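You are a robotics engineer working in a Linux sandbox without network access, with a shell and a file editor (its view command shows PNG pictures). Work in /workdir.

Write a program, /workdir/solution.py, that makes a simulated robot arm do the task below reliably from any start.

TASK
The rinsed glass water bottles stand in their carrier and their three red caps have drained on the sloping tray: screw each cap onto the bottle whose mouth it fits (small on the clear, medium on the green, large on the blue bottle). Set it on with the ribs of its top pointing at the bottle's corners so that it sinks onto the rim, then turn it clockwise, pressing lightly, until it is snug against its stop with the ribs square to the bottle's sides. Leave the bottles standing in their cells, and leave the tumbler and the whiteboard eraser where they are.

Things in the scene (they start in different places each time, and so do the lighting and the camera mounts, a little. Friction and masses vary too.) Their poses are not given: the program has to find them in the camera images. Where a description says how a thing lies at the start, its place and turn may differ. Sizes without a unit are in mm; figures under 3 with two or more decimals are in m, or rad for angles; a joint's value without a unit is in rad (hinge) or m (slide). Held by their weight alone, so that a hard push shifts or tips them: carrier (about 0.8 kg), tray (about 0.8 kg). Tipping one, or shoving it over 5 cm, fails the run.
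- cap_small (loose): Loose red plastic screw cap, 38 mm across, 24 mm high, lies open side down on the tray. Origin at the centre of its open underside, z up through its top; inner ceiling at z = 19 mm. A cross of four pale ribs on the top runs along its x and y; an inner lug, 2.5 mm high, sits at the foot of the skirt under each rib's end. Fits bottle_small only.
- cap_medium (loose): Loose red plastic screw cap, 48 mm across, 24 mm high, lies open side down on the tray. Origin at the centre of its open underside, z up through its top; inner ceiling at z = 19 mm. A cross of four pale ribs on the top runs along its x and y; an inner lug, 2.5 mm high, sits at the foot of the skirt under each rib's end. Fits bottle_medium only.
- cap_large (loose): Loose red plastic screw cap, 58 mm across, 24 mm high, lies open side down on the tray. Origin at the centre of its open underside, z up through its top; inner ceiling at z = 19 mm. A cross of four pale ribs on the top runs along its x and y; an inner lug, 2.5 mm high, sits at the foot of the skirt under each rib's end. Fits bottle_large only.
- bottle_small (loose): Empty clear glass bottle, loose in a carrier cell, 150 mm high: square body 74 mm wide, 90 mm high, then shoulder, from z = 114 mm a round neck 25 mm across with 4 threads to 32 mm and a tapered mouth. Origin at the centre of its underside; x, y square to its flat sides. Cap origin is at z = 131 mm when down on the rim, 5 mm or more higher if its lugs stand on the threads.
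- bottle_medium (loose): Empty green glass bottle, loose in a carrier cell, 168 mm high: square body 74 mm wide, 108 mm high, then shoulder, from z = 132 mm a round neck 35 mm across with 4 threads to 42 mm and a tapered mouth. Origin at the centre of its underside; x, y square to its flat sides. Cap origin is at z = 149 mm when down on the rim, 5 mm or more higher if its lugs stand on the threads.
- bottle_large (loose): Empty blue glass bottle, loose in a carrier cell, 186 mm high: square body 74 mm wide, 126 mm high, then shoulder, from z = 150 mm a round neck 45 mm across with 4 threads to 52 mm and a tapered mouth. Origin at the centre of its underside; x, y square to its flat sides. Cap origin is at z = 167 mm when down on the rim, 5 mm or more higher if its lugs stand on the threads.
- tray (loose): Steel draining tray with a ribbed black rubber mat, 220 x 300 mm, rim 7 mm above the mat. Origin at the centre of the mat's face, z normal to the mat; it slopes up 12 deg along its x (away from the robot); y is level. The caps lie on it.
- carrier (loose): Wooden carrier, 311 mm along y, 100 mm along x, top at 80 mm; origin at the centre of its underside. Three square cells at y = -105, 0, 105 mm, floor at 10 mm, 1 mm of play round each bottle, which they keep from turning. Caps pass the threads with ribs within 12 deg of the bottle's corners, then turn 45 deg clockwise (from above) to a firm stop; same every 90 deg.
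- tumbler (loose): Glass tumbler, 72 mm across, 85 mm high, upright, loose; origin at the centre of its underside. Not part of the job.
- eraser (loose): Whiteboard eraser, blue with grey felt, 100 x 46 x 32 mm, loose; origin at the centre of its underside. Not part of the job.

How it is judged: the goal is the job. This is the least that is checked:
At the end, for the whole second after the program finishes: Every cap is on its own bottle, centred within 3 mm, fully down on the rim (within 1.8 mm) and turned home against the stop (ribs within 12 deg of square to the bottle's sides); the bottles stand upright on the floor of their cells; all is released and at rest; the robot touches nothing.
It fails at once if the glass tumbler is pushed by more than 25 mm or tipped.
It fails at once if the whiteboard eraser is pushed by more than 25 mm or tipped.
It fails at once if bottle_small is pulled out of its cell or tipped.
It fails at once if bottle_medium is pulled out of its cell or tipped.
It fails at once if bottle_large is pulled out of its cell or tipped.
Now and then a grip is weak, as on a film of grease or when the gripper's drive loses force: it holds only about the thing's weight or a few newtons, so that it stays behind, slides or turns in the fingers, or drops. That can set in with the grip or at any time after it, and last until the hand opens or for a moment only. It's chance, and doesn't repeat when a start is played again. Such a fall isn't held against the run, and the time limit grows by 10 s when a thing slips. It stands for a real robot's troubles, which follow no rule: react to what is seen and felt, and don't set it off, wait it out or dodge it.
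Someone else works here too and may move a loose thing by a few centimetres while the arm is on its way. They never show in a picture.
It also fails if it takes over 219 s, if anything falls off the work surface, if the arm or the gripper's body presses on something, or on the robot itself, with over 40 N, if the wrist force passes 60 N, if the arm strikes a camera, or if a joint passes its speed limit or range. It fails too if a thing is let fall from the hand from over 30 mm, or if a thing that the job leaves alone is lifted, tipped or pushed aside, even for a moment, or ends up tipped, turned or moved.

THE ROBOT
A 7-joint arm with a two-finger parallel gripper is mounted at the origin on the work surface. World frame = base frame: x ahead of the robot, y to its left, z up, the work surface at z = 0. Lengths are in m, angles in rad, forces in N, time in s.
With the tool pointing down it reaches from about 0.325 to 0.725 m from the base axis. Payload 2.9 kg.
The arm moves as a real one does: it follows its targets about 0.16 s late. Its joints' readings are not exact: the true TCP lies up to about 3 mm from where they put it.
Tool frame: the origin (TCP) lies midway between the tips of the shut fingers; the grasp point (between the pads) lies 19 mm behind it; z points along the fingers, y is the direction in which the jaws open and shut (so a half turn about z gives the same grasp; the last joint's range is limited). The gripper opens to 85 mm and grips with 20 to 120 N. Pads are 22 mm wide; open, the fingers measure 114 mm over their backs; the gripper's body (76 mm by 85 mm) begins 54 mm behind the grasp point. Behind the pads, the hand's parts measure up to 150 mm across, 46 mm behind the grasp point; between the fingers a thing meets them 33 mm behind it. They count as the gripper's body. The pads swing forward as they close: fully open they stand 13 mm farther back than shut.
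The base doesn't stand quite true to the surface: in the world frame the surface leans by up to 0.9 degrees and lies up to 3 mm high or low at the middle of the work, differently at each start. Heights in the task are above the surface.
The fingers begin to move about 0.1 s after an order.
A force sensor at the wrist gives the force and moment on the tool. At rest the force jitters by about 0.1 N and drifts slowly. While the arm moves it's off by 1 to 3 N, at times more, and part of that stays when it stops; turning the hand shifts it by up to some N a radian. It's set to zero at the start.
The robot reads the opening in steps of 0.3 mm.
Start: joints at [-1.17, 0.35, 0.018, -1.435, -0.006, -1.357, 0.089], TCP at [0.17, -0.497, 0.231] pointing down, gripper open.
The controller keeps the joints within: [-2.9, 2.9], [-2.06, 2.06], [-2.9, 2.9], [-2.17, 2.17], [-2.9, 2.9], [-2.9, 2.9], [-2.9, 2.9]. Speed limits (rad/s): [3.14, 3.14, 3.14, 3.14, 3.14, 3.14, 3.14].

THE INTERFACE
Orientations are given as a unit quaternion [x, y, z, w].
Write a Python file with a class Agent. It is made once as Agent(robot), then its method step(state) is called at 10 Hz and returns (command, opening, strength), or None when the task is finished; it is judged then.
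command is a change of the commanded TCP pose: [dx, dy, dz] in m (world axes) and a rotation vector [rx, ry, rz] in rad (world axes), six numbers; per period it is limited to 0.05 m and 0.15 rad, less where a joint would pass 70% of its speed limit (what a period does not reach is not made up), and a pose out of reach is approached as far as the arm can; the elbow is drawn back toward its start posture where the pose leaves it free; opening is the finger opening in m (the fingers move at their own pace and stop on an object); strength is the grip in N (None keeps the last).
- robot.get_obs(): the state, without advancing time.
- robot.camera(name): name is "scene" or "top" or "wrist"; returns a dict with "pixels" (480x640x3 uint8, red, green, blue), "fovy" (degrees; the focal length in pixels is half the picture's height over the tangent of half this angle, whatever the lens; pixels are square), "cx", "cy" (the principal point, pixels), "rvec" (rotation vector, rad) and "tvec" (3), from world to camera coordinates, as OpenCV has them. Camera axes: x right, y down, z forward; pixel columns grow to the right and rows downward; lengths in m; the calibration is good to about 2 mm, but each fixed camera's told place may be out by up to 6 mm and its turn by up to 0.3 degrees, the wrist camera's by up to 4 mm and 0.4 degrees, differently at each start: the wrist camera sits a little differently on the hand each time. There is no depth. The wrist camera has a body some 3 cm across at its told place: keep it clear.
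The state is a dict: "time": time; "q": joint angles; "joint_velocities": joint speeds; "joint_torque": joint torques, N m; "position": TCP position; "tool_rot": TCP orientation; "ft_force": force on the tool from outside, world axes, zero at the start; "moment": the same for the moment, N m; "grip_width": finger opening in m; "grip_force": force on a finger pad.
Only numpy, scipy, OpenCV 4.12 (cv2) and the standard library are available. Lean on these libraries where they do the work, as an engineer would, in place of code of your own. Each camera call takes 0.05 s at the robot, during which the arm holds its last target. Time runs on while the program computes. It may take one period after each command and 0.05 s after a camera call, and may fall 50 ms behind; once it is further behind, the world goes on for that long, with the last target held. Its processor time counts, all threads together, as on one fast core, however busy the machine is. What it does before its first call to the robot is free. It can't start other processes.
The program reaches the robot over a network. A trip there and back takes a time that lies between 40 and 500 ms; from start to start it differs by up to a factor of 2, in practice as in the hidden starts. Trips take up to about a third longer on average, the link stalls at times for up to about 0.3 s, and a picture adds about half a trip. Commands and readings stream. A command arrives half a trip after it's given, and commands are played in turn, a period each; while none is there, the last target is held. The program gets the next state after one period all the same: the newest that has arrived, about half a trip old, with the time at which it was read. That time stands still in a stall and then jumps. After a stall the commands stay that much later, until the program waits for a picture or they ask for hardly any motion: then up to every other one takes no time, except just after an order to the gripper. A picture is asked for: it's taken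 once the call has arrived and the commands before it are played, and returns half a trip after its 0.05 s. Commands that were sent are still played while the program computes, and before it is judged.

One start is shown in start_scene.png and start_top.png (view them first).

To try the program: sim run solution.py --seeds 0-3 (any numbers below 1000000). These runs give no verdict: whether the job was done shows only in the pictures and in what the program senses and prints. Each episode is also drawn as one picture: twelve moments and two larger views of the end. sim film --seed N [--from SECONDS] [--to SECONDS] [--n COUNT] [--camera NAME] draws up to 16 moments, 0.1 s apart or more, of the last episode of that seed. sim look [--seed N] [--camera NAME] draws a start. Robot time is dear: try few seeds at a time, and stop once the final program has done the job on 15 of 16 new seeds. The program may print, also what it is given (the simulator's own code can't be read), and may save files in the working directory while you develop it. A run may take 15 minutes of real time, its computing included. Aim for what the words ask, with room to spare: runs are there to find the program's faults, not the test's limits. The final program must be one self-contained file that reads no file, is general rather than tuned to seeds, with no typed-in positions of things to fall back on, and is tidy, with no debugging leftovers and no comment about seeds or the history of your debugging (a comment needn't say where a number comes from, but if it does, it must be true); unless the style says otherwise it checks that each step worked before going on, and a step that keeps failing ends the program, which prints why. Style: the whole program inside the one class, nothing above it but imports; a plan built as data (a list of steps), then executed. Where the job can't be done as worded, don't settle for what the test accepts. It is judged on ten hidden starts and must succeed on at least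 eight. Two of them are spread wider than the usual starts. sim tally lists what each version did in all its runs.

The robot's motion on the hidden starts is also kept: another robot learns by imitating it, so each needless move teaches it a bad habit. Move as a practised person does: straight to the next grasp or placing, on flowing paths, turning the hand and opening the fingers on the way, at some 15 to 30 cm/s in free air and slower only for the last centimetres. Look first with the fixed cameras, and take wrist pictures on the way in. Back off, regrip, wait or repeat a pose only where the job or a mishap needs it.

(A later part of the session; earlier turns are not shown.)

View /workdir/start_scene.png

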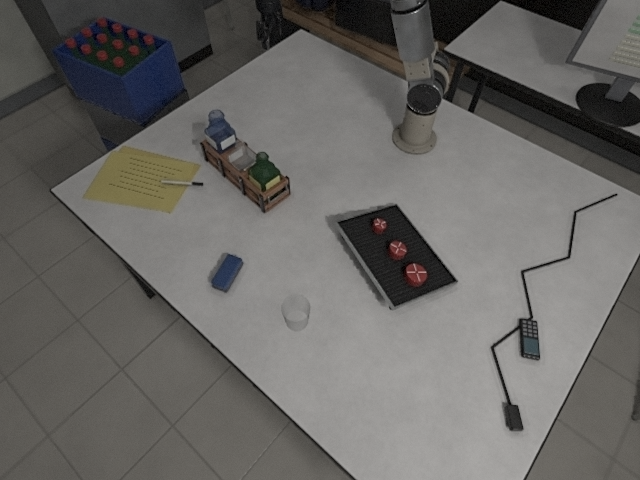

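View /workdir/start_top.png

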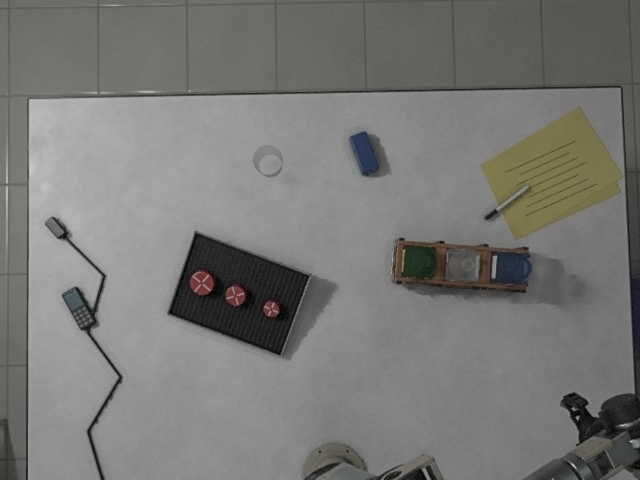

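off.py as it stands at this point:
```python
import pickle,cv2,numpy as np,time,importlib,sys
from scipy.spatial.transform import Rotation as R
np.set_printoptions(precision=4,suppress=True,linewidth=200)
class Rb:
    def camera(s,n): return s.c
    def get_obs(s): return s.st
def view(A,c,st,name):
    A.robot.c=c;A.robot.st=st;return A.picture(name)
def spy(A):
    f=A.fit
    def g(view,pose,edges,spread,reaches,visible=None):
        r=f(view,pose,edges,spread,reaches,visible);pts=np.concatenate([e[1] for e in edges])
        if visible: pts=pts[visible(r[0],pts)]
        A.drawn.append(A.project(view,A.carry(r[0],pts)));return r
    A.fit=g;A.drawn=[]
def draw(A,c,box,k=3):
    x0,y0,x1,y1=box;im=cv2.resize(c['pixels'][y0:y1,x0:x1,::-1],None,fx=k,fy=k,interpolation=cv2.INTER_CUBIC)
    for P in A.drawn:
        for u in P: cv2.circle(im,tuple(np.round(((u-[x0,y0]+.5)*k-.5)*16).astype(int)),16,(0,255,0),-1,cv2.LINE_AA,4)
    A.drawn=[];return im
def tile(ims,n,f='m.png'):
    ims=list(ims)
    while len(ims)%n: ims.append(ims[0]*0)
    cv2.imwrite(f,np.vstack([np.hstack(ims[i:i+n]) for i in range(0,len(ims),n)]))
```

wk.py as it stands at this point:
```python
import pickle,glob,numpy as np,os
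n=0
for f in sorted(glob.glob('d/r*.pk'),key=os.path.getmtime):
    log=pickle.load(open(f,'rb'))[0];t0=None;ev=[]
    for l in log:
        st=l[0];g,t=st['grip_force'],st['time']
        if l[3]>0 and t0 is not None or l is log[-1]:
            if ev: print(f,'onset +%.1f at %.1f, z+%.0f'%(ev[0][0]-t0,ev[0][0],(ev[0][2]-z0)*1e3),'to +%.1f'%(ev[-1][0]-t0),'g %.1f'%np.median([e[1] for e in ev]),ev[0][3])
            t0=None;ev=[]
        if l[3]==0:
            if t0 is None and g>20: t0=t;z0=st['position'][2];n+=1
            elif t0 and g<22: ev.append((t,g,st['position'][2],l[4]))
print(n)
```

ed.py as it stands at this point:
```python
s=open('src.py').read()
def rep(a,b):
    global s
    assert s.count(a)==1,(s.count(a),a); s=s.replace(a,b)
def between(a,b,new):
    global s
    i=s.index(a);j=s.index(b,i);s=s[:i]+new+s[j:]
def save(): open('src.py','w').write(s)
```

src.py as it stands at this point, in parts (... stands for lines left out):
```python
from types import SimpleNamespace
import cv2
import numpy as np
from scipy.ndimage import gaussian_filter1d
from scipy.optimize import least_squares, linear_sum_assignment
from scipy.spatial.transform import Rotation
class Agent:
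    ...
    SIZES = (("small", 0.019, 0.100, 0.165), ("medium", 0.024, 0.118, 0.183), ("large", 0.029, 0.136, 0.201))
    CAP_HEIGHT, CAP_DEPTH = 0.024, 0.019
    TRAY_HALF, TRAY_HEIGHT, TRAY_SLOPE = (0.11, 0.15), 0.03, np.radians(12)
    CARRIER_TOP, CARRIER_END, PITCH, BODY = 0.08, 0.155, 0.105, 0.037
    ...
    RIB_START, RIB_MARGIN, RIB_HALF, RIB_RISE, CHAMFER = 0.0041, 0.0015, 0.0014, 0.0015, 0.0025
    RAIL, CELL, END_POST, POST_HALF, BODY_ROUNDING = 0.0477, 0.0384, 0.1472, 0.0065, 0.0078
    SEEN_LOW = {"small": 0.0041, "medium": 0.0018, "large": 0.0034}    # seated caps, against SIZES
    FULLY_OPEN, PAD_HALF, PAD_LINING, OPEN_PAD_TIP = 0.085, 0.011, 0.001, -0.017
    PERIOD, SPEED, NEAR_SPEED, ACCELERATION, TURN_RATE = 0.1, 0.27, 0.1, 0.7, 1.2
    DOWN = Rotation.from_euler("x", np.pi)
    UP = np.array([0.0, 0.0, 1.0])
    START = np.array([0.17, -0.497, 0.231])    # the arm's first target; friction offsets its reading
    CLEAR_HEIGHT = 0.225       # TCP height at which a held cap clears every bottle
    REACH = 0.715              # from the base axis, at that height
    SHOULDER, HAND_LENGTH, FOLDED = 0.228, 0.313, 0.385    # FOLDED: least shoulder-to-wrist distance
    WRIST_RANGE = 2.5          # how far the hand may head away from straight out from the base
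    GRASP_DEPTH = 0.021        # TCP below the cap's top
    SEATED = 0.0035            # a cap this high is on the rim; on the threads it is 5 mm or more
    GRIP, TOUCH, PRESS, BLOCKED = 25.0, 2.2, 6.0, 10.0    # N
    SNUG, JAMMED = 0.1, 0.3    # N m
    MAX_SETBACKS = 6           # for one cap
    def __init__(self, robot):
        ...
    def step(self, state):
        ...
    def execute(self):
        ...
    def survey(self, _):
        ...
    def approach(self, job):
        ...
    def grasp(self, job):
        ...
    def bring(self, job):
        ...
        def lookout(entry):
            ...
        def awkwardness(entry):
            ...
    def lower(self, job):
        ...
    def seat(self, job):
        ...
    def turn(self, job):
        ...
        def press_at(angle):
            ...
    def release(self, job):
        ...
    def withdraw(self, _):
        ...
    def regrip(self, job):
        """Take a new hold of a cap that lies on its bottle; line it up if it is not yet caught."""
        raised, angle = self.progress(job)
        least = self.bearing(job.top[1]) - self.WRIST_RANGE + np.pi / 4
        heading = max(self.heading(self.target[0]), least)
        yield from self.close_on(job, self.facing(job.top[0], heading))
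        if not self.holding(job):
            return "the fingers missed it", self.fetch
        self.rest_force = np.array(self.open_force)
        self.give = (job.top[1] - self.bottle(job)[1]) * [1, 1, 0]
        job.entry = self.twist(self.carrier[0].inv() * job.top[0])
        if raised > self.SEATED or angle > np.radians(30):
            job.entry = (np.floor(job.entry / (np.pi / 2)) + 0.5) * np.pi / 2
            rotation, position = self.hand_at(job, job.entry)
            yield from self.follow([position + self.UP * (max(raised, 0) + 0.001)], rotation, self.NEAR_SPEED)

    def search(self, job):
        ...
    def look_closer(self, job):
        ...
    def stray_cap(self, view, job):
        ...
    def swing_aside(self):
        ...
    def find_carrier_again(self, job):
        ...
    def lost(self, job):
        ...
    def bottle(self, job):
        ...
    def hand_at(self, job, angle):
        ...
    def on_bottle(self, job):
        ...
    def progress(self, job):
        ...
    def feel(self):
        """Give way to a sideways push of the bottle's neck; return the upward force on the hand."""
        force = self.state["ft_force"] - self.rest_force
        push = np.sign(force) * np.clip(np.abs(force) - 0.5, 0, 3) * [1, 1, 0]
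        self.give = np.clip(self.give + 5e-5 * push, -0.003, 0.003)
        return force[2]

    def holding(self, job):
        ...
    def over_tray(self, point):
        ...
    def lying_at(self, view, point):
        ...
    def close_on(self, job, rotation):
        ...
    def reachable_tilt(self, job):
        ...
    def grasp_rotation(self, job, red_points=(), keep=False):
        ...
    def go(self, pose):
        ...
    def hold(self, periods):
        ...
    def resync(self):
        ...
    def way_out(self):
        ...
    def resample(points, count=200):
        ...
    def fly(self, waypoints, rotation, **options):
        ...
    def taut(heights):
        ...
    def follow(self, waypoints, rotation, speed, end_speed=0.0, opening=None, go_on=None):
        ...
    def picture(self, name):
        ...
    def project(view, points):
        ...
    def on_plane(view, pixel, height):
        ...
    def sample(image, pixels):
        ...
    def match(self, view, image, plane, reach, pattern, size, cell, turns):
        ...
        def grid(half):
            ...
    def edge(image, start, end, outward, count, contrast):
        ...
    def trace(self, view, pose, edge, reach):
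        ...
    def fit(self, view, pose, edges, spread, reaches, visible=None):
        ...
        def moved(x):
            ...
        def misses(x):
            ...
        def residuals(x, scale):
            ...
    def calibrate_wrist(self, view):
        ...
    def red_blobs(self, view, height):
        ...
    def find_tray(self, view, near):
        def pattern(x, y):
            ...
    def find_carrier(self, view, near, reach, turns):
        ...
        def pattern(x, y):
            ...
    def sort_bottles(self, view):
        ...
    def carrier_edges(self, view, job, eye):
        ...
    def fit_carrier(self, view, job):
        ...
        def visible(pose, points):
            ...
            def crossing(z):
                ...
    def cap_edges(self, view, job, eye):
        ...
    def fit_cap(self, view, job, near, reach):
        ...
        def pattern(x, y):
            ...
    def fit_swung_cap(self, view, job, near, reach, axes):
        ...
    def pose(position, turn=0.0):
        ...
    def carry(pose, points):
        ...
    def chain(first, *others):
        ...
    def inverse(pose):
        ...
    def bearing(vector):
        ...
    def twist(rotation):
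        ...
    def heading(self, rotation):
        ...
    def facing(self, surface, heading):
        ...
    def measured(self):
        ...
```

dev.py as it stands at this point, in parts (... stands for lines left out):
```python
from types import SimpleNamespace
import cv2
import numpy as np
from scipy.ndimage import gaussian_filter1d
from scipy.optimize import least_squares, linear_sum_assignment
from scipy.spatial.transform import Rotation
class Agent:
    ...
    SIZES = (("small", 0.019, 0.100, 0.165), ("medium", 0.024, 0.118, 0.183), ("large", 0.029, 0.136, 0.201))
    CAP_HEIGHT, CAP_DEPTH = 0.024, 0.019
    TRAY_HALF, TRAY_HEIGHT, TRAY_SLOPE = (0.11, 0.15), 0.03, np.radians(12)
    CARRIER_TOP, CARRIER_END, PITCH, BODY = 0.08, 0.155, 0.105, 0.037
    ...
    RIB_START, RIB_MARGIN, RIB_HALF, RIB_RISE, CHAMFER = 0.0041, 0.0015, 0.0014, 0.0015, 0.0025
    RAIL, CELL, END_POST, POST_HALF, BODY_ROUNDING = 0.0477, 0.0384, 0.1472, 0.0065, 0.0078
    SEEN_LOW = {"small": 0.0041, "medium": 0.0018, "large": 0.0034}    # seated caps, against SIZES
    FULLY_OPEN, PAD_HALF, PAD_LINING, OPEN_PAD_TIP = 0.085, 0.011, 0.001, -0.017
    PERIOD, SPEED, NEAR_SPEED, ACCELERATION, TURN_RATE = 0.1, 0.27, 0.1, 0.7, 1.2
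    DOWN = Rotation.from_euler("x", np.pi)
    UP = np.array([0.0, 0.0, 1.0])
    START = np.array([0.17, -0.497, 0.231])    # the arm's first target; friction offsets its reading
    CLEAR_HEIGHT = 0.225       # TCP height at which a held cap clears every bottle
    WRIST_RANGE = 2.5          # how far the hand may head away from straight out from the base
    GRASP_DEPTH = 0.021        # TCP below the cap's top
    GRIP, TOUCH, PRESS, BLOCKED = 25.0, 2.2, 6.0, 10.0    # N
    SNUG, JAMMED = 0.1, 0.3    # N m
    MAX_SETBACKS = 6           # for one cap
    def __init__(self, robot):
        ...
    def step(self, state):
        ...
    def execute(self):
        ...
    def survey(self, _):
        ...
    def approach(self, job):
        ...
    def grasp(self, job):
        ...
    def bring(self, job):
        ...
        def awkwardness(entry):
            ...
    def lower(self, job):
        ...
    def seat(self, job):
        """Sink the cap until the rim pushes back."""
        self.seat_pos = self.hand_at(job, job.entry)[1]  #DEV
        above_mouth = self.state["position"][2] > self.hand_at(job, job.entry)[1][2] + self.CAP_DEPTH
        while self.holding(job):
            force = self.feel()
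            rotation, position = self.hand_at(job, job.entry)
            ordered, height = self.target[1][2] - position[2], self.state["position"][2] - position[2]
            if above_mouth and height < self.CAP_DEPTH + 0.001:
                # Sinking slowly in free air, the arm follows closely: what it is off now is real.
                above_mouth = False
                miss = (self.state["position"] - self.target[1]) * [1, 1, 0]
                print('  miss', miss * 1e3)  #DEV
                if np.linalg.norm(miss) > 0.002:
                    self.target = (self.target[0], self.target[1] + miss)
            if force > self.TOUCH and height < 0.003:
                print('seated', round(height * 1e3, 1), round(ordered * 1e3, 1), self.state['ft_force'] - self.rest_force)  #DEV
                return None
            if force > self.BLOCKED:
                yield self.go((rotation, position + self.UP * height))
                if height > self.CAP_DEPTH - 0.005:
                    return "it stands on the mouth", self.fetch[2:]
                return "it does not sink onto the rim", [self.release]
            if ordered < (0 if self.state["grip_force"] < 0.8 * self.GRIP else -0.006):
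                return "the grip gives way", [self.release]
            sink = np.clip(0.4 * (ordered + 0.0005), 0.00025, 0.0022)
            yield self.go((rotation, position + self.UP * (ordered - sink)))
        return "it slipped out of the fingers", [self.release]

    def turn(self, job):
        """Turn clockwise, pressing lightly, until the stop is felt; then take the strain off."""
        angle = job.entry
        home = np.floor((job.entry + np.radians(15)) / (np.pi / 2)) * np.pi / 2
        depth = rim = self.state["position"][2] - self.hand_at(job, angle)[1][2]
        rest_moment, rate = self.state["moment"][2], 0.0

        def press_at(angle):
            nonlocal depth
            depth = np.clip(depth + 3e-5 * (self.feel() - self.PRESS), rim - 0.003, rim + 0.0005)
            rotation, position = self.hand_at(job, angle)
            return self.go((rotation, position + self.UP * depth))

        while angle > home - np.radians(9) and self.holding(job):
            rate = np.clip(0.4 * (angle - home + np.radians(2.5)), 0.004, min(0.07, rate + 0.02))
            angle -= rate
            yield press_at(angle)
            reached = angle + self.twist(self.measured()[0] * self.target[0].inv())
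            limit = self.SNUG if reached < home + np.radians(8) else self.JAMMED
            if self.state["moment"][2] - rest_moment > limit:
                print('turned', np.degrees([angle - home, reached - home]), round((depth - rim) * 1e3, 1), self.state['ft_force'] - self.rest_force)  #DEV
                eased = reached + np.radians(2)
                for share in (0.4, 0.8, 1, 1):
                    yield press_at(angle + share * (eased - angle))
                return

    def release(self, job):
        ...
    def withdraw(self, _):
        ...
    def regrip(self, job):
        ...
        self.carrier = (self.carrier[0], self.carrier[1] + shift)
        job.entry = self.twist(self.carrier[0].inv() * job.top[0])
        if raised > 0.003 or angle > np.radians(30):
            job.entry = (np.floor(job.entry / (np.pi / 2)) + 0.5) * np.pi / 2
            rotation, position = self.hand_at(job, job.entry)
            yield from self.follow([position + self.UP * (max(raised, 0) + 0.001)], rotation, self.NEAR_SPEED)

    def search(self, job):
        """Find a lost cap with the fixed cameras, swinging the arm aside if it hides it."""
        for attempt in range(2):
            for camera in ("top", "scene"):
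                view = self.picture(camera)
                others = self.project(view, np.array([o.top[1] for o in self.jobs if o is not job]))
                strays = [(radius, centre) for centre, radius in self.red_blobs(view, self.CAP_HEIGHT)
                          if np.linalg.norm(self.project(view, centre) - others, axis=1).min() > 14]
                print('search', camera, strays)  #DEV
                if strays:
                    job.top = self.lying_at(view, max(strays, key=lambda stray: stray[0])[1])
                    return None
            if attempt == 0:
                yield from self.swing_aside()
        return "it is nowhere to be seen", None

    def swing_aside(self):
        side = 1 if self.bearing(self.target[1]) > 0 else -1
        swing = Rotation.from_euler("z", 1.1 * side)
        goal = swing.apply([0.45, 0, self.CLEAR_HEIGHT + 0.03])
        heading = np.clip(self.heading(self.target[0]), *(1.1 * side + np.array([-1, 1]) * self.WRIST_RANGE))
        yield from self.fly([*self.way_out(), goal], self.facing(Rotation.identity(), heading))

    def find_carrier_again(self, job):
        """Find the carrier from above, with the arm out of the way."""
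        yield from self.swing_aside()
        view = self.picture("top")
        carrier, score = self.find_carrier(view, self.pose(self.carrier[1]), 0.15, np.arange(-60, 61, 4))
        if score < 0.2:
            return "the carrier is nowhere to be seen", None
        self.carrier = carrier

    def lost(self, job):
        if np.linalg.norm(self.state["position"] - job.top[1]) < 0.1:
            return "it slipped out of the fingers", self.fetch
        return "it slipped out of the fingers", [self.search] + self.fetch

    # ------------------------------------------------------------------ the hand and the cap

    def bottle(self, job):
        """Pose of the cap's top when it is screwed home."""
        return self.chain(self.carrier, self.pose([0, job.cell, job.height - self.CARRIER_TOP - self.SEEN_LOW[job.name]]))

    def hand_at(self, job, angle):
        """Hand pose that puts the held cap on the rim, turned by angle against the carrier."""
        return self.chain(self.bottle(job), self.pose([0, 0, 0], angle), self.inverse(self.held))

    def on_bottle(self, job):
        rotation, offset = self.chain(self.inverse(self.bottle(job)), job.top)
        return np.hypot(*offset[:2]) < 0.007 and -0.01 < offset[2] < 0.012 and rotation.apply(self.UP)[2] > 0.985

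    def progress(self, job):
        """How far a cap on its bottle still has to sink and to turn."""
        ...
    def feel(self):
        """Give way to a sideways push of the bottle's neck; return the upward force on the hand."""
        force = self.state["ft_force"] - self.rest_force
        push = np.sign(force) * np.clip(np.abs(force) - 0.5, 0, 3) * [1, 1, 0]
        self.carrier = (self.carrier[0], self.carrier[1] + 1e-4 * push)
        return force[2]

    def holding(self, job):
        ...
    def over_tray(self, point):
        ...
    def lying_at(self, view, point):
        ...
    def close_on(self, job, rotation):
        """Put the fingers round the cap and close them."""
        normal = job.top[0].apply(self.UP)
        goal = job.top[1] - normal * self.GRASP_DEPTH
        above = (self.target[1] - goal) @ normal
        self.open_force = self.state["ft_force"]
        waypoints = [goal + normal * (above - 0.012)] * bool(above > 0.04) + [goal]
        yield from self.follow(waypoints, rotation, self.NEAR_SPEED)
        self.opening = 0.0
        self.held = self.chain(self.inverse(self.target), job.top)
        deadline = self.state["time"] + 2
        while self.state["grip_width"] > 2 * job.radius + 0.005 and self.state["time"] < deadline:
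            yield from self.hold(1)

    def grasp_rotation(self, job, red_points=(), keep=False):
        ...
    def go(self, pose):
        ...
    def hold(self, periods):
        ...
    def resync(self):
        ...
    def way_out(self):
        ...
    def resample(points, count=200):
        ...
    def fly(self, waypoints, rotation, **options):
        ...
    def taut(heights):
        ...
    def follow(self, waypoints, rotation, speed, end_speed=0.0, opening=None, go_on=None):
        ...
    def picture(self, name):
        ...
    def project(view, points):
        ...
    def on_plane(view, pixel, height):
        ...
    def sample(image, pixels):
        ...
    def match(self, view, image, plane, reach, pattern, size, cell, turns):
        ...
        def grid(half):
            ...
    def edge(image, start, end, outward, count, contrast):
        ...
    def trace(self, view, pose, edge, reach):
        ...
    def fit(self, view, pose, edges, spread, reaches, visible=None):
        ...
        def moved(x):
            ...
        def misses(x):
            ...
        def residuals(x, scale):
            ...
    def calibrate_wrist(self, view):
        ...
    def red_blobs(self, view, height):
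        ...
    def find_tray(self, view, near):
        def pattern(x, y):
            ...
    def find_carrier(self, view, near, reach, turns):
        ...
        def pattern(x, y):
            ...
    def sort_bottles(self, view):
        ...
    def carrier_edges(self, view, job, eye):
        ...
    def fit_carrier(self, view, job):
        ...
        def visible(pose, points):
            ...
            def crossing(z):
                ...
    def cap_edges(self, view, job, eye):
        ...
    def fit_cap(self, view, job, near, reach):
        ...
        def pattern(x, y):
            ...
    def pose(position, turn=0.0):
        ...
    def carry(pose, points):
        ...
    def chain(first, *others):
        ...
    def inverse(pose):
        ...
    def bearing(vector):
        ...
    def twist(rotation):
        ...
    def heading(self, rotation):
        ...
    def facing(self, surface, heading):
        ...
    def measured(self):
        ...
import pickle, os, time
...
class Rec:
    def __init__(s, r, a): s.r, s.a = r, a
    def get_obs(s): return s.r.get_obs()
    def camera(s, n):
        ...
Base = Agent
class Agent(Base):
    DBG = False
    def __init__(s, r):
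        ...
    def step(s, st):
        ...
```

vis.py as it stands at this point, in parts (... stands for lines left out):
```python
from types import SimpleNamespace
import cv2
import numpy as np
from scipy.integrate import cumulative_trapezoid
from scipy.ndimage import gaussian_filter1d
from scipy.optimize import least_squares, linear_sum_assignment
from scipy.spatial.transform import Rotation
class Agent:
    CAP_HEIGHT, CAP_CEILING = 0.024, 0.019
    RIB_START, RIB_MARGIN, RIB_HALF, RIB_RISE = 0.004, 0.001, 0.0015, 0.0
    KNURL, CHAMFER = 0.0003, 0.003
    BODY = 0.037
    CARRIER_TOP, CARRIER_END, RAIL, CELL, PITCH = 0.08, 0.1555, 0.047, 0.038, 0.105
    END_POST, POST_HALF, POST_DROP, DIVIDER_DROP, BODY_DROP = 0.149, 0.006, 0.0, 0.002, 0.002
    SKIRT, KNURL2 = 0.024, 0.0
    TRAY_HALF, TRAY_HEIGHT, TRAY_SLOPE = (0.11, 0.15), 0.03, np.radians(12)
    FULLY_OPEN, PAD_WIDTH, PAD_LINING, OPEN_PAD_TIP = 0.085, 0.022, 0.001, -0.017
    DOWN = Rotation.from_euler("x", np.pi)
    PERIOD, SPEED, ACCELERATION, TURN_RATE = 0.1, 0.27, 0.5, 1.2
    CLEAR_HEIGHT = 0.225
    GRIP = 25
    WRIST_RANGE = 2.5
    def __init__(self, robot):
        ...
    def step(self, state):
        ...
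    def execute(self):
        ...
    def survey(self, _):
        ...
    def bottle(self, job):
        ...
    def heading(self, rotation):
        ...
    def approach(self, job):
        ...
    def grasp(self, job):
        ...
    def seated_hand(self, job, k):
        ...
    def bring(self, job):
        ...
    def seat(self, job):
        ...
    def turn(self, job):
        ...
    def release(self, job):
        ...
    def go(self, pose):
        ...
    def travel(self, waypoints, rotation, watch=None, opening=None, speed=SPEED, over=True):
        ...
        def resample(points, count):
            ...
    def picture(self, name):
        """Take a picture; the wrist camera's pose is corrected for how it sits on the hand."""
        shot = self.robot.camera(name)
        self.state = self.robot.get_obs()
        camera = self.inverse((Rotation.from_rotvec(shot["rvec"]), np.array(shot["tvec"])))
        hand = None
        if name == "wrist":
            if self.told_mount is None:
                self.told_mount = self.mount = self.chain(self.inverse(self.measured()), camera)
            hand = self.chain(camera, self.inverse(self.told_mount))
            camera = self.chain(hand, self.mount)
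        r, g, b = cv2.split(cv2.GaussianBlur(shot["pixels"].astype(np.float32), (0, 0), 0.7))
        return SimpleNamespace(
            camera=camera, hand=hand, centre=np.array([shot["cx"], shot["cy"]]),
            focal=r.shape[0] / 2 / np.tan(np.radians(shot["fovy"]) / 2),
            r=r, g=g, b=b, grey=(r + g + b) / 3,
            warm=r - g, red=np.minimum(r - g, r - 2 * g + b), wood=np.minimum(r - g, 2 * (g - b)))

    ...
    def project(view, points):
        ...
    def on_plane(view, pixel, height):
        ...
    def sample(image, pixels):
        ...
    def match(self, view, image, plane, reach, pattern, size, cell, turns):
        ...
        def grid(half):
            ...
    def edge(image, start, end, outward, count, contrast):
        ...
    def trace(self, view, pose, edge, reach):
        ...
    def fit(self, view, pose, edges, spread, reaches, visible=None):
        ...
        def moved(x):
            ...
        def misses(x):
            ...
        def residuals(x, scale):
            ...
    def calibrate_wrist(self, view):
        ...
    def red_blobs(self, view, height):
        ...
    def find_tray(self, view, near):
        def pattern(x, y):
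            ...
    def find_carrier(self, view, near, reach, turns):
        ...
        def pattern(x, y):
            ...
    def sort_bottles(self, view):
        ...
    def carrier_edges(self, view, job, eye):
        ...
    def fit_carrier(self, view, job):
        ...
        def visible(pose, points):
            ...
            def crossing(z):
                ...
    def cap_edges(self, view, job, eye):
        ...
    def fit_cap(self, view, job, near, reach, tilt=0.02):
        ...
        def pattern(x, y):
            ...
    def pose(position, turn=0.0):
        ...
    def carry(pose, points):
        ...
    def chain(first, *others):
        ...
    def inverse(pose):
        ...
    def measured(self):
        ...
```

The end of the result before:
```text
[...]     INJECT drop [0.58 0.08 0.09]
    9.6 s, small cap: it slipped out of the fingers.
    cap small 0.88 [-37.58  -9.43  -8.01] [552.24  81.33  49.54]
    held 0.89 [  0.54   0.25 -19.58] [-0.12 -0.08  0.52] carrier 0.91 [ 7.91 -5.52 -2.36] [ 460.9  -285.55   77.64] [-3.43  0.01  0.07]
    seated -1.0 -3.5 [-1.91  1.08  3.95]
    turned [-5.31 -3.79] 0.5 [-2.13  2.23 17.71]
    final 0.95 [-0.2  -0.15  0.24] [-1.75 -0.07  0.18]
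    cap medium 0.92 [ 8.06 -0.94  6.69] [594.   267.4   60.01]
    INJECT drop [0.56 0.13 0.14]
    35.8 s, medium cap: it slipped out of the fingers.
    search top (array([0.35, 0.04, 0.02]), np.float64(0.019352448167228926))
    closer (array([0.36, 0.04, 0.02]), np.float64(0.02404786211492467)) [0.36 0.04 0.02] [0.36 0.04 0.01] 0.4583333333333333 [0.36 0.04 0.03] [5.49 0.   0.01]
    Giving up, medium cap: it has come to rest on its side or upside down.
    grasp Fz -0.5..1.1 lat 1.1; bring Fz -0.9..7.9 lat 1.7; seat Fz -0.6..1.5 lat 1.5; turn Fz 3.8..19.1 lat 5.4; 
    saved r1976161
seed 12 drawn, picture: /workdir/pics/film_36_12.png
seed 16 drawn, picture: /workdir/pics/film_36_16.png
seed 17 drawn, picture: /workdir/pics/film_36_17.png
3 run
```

```bash
cd /workdir; python3 - <<'E'
from off import *
ims=[]
for n in 'r1982283 r1978349 r1976161'.split():
    log,pics=pickle.load(open(f'd/{n}.pk','rb'));ims.append([p['pixels'][...,::-1] for p in pics[-2:]])
tile([i[0] for i in ims]+[i[1] for i in ims],3)
E
python3 wk.py | tail -9
```

View /workdir/m.png

```text
d/r1923679.pk onset +0.3 at 45.2, z+-1 to +0.9 g 1.0 bring
d/r1954412.pk onset +0.8 at 7.0, z+26 to +11.9 g 21.8 bring
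d/r1954412.pk onset +0.2 at 25.8, z+-1 to +6.4 g 12.3 bring
d/r1978349.pk onset +0.2 at 13.2, z+-1 to +1.7 g 0.1 bring
d/r1978349.pk onset +0.3 at 34.9, z+-1 to +0.6 g 10.5 bring
d/r1982283.pk onset +0.3 at 13.9, z+-1 to +6.4 g 14.4 bring
d/r1982283.pk onset +0.2 at 43.5, z+-1 to +5.3 g 7.7 bring
d/r1982283.pk onset +0.2 at 51.3, z+0 to +0.7 g 13.7 regrip
77
```

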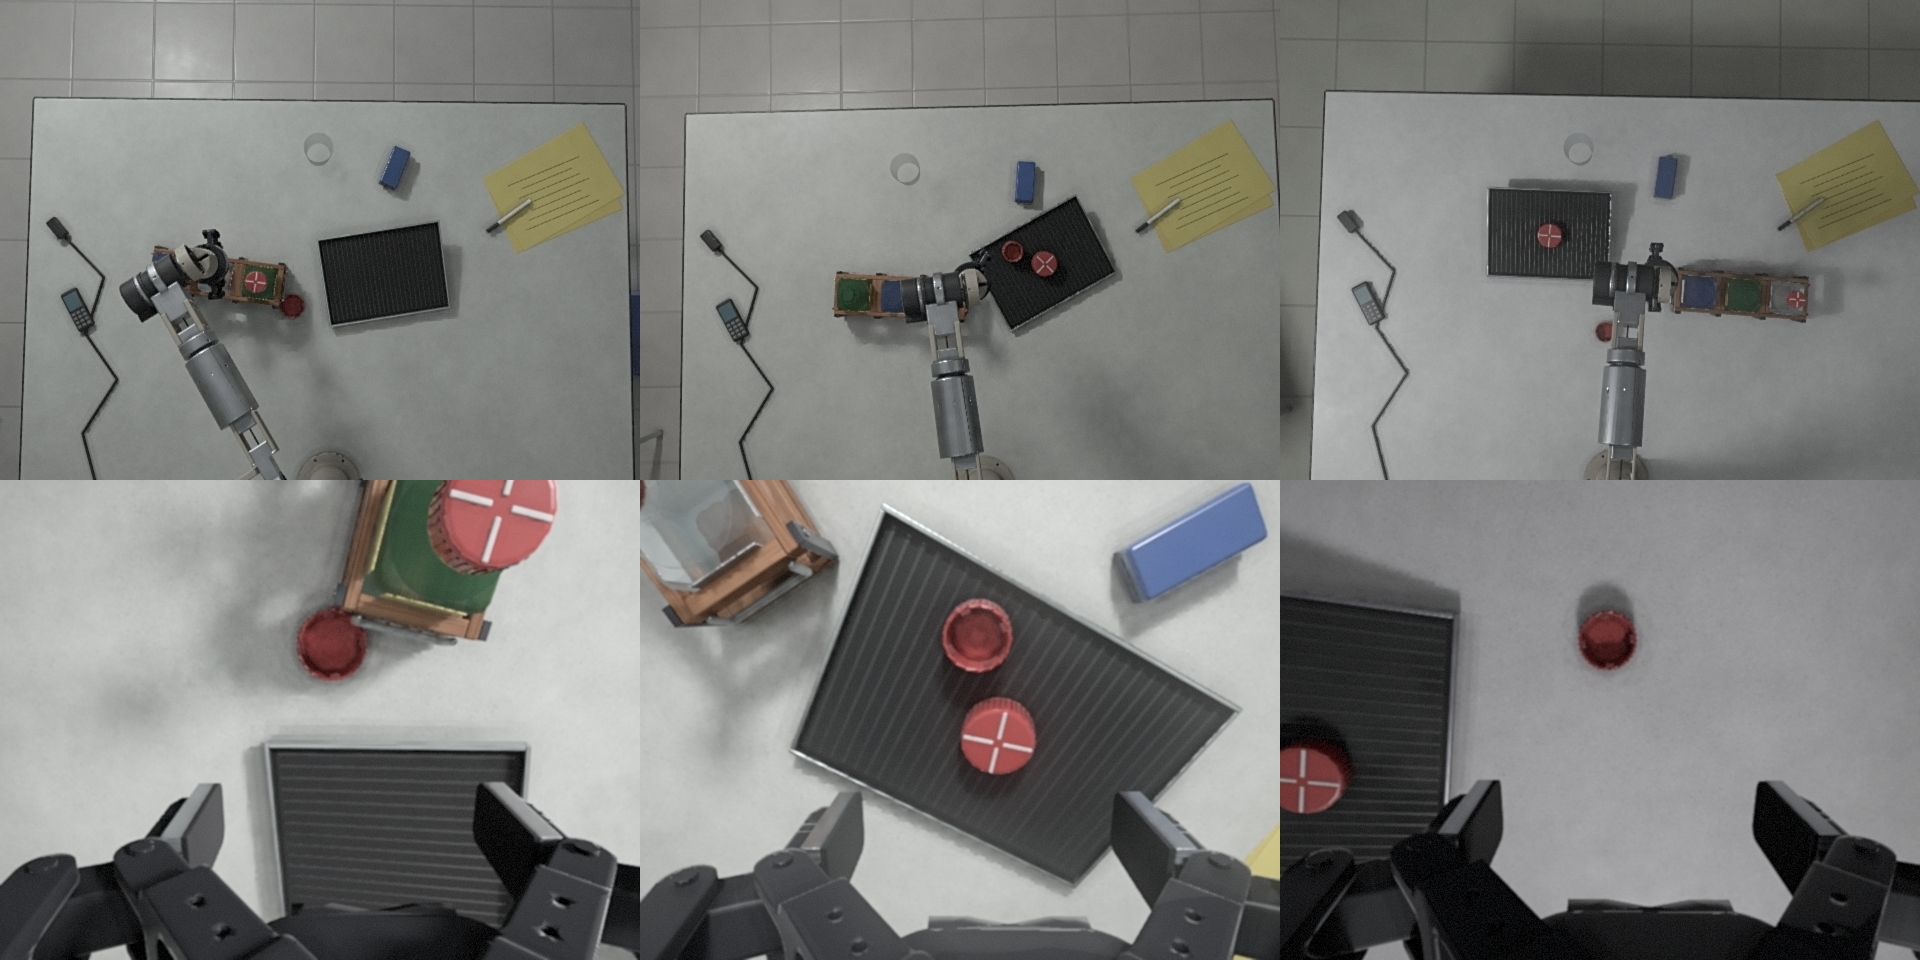

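```bash
cd /workdir; python3 - <<'E'
from ed import *
import ed
rep('''        self.give = np.clip(self.give + 5e-5 * push, -0.003, 0.003)
''','''        self.give += 0.15 * (0.0006 * push - self.give)
''')
rep("np.clip(np.abs(force) - 0.5, 0, 3)","np.clip(np.abs(force) - 0.5, 0, 5)")
rep('''        self.give = (job.top[1] - self.bottle(job)[1]) * [1, 1, 0]
''','''        self.carrier = self.chain(self.pose((job.top[1] - self.bottle(job)[1]) * [1, 1, 0]), self.carrier)
        self.give = np.zeros(3)
''')
rep('''        depth = rim = self.state''','''        rim = self.state''')
rep('''            nonlocal depth
            depth = np.clip(depth + 3e-5 * (self.feel() - self.PRESS), rim - 0.003, rim + 0.0005)
''','''            depth = rim + np.clip(0.00016 * (self.feel() - self.PRESS), -0.0015, 0.002)
''')
rep("round((depth - rim) * 1e3, 1), ","")
rep("0.00025, 0.0022)","0.00018, 0.0022)")
rep("self.GRIP else -0.006)","self.GRIP else -0.005)")
rep('''        waypoints = [goal + normal * (above - 0.012)] * bool(above > 0.04) + [goal]
''','''        beside = np.linalg.norm(self.target[1] - goal - above * normal)
        waypoints = [goal]
        if above > self.GRASP_DEPTH or beside > 0.008:
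            waypoints.insert(0, goal + normal * max(above - 0.012, self.GRASP_DEPTH + 0.012))
''')
between('    def search(','    def swing_aside','''    def search(self, job):
        """Find a lost cap, below the hand or else from above, swinging the arm aside if it hides it."""
        yield from self.follow([self.target[1], *self.way_out()], self.target[0], self.SPEED,
                               opening=self.FULLY_OPEN)
        for camera, aside in (("wrist", False), ("top", False), ("top", True)):
            if aside:
                yield from self.swing_aside()
            stray = self.stray_cap(self.picture(camera), job)
            print('search', camera, stray and stray[1])  #DEV
            if stray:
                job.top = stray
                return None
        return "it is nowhere to be seen", None

    def look_closer(self, job):
        """From a safe height, find on what and how a lost cap lies."""
        azimuth = self.bearing(job.top[1])
        heading = np.clip(self.heading(self.target[0]), azimuth - np.pi / 2, azimuth + np.pi / 2)
        rotation = self.facing(Rotation.identity(), heading)
        position = np.r_[(job.top[1] - rotation.apply([0.04, 0, 0]))[:2], self.CLEAR_HEIGHT]
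        yield from self.fly([*self.way_out(), position], rotation)
        view = self.picture("wrist")
        stray = self.stray_cap(view, job)
        if not stray:
            return "it is not where it was seen", self.retrieve
        top, quality = self.fit_swung_cap(view, job, stray, 0.02, np.eye(3)[:2])
        print('closer', stray[1], quality, top[1], top[0].as_euler('zyx', degrees=True))  #DEV
        if quality < 0.6:
            return "it has come to rest on its side or upside down", None
        job.top = top

    def stray_cap(self, view, job):
        """Rough pose of the largest red patch that is not one of the other caps, or None."""
        eye = view.camera[1]
        strays = self.red_blobs(view, self.CAP_HEIGHT)
        for other in self.jobs:
            if other is not job and other.top[1][2] < eye[2]:
                scale = (eye[2] - self.CAP_HEIGHT) / (eye[2] - other.top[1][2])
                shadow = eye + scale * (other.top[1] - eye)
                strays = [s for s in strays if np.linalg.norm(s[0] - shadow) > scale * (other.radius + 0.012)]
        if not strays:
            return None
        centre, radius = max(strays, key=lambda s: s[1])
        lying = self.lying_at(view, centre)
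        by_size = eye + (centre - eye) * (job.radius + 0.001) / radius
        return self.pose(by_size) if view.hand and by_size[2] > lying[1][2] + 0.05 else lying

''')
rep('''        r, g, b = cv2.split(cv2.GaussianBlur(shot["pixels"].astype(np.float32), (0, 0), 0.7))
''','''        pixels = cv2.GaussianBlur(shot["pixels"].astype(np.float32), (0, 0), 0.7)
        sparse = pixels[::8, ::8].reshape(-1, 3) + 1
        r, g, b = cv2.split(pixels / np.median(sparse / sparse[:, 1:2], 0))    # the light's tint taken out
''')
save()
E
mkdir -p looks; for s in $(seq 100 159); do f=$(sim look --seed $s --camera top | awk '{print $2}'); mv $f looks/t$s.png; done; ls looks | wc -l
cat > t6.py <<'E'
from off import *
import src,glob,io,contextlib
Agent=src.Agent
D=pickle.load(open('d/s01.pk','rb'));ims=[]
np.set_printoptions(precision=2)
for f in sorted(glob.glob('looks/t*.png')):
    c=dict(D['top']);c['pixels']=cv2.imread(f)[...,::-1].copy();A=Agent(Rb());A.state=D['st']
    class Q:
        def camera(s,n): return c if n=='top' else D['wrist']
        def get_obs(s): return D['st']
    A.robot=Q();o=io.StringIO()
    with contextlib.redirect_stdout(o):
        try: next(A.survey(None))
        except StopIteration as e: r=e.value
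    v=A.picture('top');B=sorted(A.red_blobs(v,.054),key=lambda b:b[1])
    print(f[7:10],r,[x[:4] for x in o.getvalue().split()[-2:]],np.array([b[1] for b in B])*1e3,'r',np.array([np.hypot(*j.top[1][:2]) for j in A.jobs]),np.array([np.hypot(*A.bottle(j)[1][:2]) for j in A.jobs]),np.degrees([A.twist(A.tray[0]),A.twist(A.carrier[0])]).round())
    im=c['pixels'][...,::-1].copy()
    for j,col in zip(A.jobs,((255,255,255),(0,255,0),(255,100,0))):
        for p in (j.top[1],A.bottle(j)[1]): cv2.circle(im,tuple(A.project(v,p).astype(int)),4,col,-1)
    ims.append(cv2.resize(im[130:390,90:580],None,fx=.66,fy=.66,interpolation=cv2.INTER_AREA))
tile(ims,6)
E
python3 t6.py
```

View /workdir/m.png

```text
60
100 None ['0.81', '0.35'] [20.78 25.58 29.99] r [0.6  0.6  0.62] [0.5  0.55 0.51] [ 12. -12.]
101 None ['0.92', '0.48'] [23.34 28.55 34.08] r [0.5  0.45 0.56] [0.55 0.62 0.49] [14.  0.]
102 None ['0.91', '0.59'] [20.59 26.17 30.79] r [0.55 0.55 0.55] [0.6  0.64 0.57] [29. -4.]
103 None ['0.94', '0.56'] [22.39 28.65 33.6 ] r [0.56 0.59 0.57] [0.63 0.55 0.58] [-12.   8.]
104 None ['0.93', '0.56'] [22.23 27.74 32.75] r [0.68 0.74 0.63] [0.57 0.62 0.58] [ -4. -12.]
105 None ['0.96', '0.56'] [22.01 27.58 32.68] r [0.62 0.61 0.61] [0.46 0.5  0.55] [ 4. -4.]
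106 None ['0.92', '0.60'] [22.25 28.09 33.29] r [0.57 0.58 0.6 ] [0.61 0.62 0.65] [-12.   0.]
107 None ['0.91', '0.63'] [21.92 27.58 32.4 ] r [0.56 0.54 0.54] [0.56 0.66 0.6 ] [22.  4.]
108 None ['0.95', '0.42'] [22.18 28.07 33.25] r [0.5  0.49 0.5 ] [0.55 0.63 0.58] [12. -8.]
109 None ['0.93', '0.51'] [22.95 28.6  33.77] r [0.62 0.66 0.7 ] [0.72 0.66 0.68] [ 2. -8.]
110 None ['0.94', '0.52'] [22.13 28.05 32.83] r [0.54 0.57 0.55] [0.71 0.63 0.66] [-8.  0.]
111 None ['0.86', '0.69'] [21.75 27.17 32.39] r [0.61 0.7  0.65] [0.48 0.53 0.44] [-12.   4.]
112 None ['0.87', '0.57'] [21.14 26.55 32.47] r [0.55 0.61 0.51] [0.6  0.64 0.61] [-12. -12.]
113 None ['0.89', '0.47'] [20.16 26.48 31.44] r [0.56 0.51 0.46] [0.65 0.59 0.55] [-4.  0.]
114 None ['0.94', '0.57'] [22.83 28.   33.79] r [0.58 0.59 0.59] [0.65 0.61 0.71] [-31.   4.]
115 None ['0.93', '0.38'] [22.81 28.05 33.58] r [0.73 0.61 0.66] [0.64 0.68 0.61] [29.  8.]
116 None ['0.93', '0.42'] [21.59 26.86 31.48] r [0.54 0.48 0.6 ] [0.59 0.53 0.67] [-24.  12.]
117 None ['0.94', '0.56'] [22.17 27.38 32.81] r [0.64 0.7  0.59] [0.63 0.55 0.58] [-33.  -4.]
118 None ['0.92', '0.55'] [22.61 28.23 33.04] r [0.53 0.49 0.46] [0.6  0.66 0.55] [12. -4.]
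119 None ['0.82', '0.66'] [20.5  23.99 31.45] r [0.48 0.62 0.55] [0.52 0.49 0.49] [-18.  -8.]
120 None ['0.93', '0.60'] [22.21 27.71 32.6 ] r [0.55 0.56 0.55] [0.58 0.53 0.64] [14.  4.]
121 None ['0.92', '0.49'] [20.17 26.44 31.52] r [0.52 0.48 0.5 ] [0.52 0.58 0.47] [8. 0.]
122 None ['0.91', '0.36'] [20.89 26.01 30.42] r [0.57 0.54 0.53] [0.63 0.61 0.6 ] [14. -8.]
123 None ['0.93', '0.60'] [22.89 28.4  33.29] r [0.58 0.61 0.59] [0.58 0.64 0.54] [-27.  -8.]
124 None ['0.95', '0.54'] [21.69 27.8  32.81] r [0.64 0.64 0.63] [0.71 0.66 0.64] [-12.   4.]
125 None ['0.94', '0.39'] [20.77 25.98 31.91] r [0.68 0.68 0.67] [0.61 0.55 0.52] [27. -8.]
126 None ['0.90', '0.69'] [22.29 27.45 32.33] r [0.5  0.48 0.52] [0.58 0.49 0.53] [18. 12.]
127 None ['0.93', '0.55'] [21.39 26.52 31.72] r [0.51 0.57 0.54] [0.49 0.44 0.56] [-8.  8.]
128 None ['0.90', '0.64'] [22.83 27.89 33.38] r [0.54 0.49 0.58] [0.6  0.65 0.71] [16. -4.]
129 None ['0.93', '0.61'] [22.73 27.98 32.99] r [0.53 0.51 0.51] [0.65 0.68 0.63] [-27.   8.]
130 None ['0.88', '0.62'] [22.76 28.29 32.56] r [0.55 0.53 0.51] [0.56 0.58 0.62] [-22.  -4.]
131 None ['0.92', '0.62'] [22.   27.58 32.89] r [0.57 0.55 0.6 ] [0.61 0.59 0.64] [  4. -12.]
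132 None ['0.94', '0.48'] [22.86 27.81 33.19] r [0.65 0.6  0.62] [0.55 0.57 0.61] [ 0. 12.]
133 None ['0.91', '0.58'] [20.09 26.05 30.95] r [0.55 0.54 0.55] [0.64 0.6  0.58] [35.  4.]
134 None ['0.92', '0.57'] [21.91 23.5  33.06] r [0.65 0.64 0.67] [0.5  0.43 0.45] [2. 4.]
135 None ['0.93', '0.57'] [21.22 26.14 31.12] r [0.66 0.62 0.7 ] [0.51 0.55 0.61] [ 2. 12.]
136 None ['0.86', '0.64'] [20.49 26.2  30.76] r [0.58 0.51 0.45] [0.55 0.58 0.62] [-33.  -4.]
137 None ['0.91', '0.57'] [22.14 27.49 32.23] r [0.66 0.6  0.55] [0.7  0.59 0.64] [-20.   4.]
138 None ['0.64', '0.47'] [19.04 25.62 30.47] r [0.6  0.55 0.49] [0.57 0.63 0.52] [-8. 12.]
139 None ['0.81', '0.62'] [20.97 25.11 31.22] r [0.54 0.66 0.59] [0.45 0.44 0.44] [-18. -12.]
140 None ['0.93', '0.54'] [22.77 28.32 33.7 ] r [0.5  0.49 0.52] [0.58 0.59 0.59] [22. -8.]
141 None ['0.89', '0.54'] [22.41 27.63 33.61] r [0.59 0.53 0.55] [0.6  0.62 0.66] [-8. -8.]
142 None ['0.89', '0.55'] [22.16 27.61 32.05] r [0.57 0.61 0.54] [0.49 0.5  0.52] [2. 8.]
143 None ['0.85', '0.28'] [18.81 25.91 30.48] r [0.56 0.46 0.51] [0.55 0.67 0.61] [-16.   4.]
144 None ['0.93', '0.39'] [21.63 26.05 31.81] r [0.62 0.58 0.67] [0.51 0.62 0.56] [ 6. -8.]
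145 None ['0.95', '0.57'] [22.22 28.24 33.18] r [0.52 0.55 0.53] [0.52 0.47 0.58] [14. -8.]
146 None ['0.94', '0.56'] [21.78 26.65 32.06] r [0.5  0.5  0.52] [0.62 0.59 0.6 ] [16. -4.]
147 None ['0.90', '0.60'] [21.96 28.04 33.01] r [0.58 0.62 0.59] [0.48 0.57 0.52] [0. 0.]
148 None ['0.94', '0.61'] [22.48 28.4  33.26] r [0.57 0.66 0.61] [0.56 0.57 0.6 ] [14.  4.]
149 None ['0.93', '0.67'] [22.82 27.37 32.93] r [0.58 0.56 0.62] [0.55 0.49 0.45] [0. 4.]
150 None ['0.90', '0.62'] [21.95 27.51 32.51] r [0.72 0.65 0.58] [0.5  0.51 0.51] [-18.  -8.]
151 None ['0.85', '0.41'] [20.15 26.1  30.02] r [0.49 0.51 0.48] [0.58 0.61 0.66] [-4.  4.]
152 None ['0.93', '0.58'] [22.89 28.24 32.98] r [0.64 0.65 0.64] [0.51 0.57 0.47] [-27.   0.]
153 None ['0.92', '0.42'] [21.11 25.98 30.92] r [0.65 0.64 0.67] [0.51 0.57 0.48] [10.  8.]
154 None ['0.91', '0.60'] [21.89 27.54 32.46] r [0.65 0.68 0.71] [0.54 0.57 0.52] [ 0. -8.]
155 None ['0.96', '0.59'] [22.44 28.06 32.63] r [0.61 0.61 0.63] [0.43 0.52 0.47] [22.  4.]
156 None ['0.92', '0.50'] [22.22 28.41 33.18] r [0.49 0.55 0.52] [0.55 0.62 0.48] [-18.  -8.]
157 None ['0.91', '0.60'] [22.12 27.31 32.46] r [0.46 0.45 0.45] [0.67 0.62 0.72] [-4. -8.]
158 None ['0.95', '0.35'] [21.73 25.77 32.95] r [0.53 0.53 0.55] [0.6  0.56 0.52] [-14.   0.]
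159 None ['0.92', '0.57'] [22.25 28.07 33.46] r [0.48 0.6  0.53] [0.54 0.6  0.5 ] [20. -4.]
```

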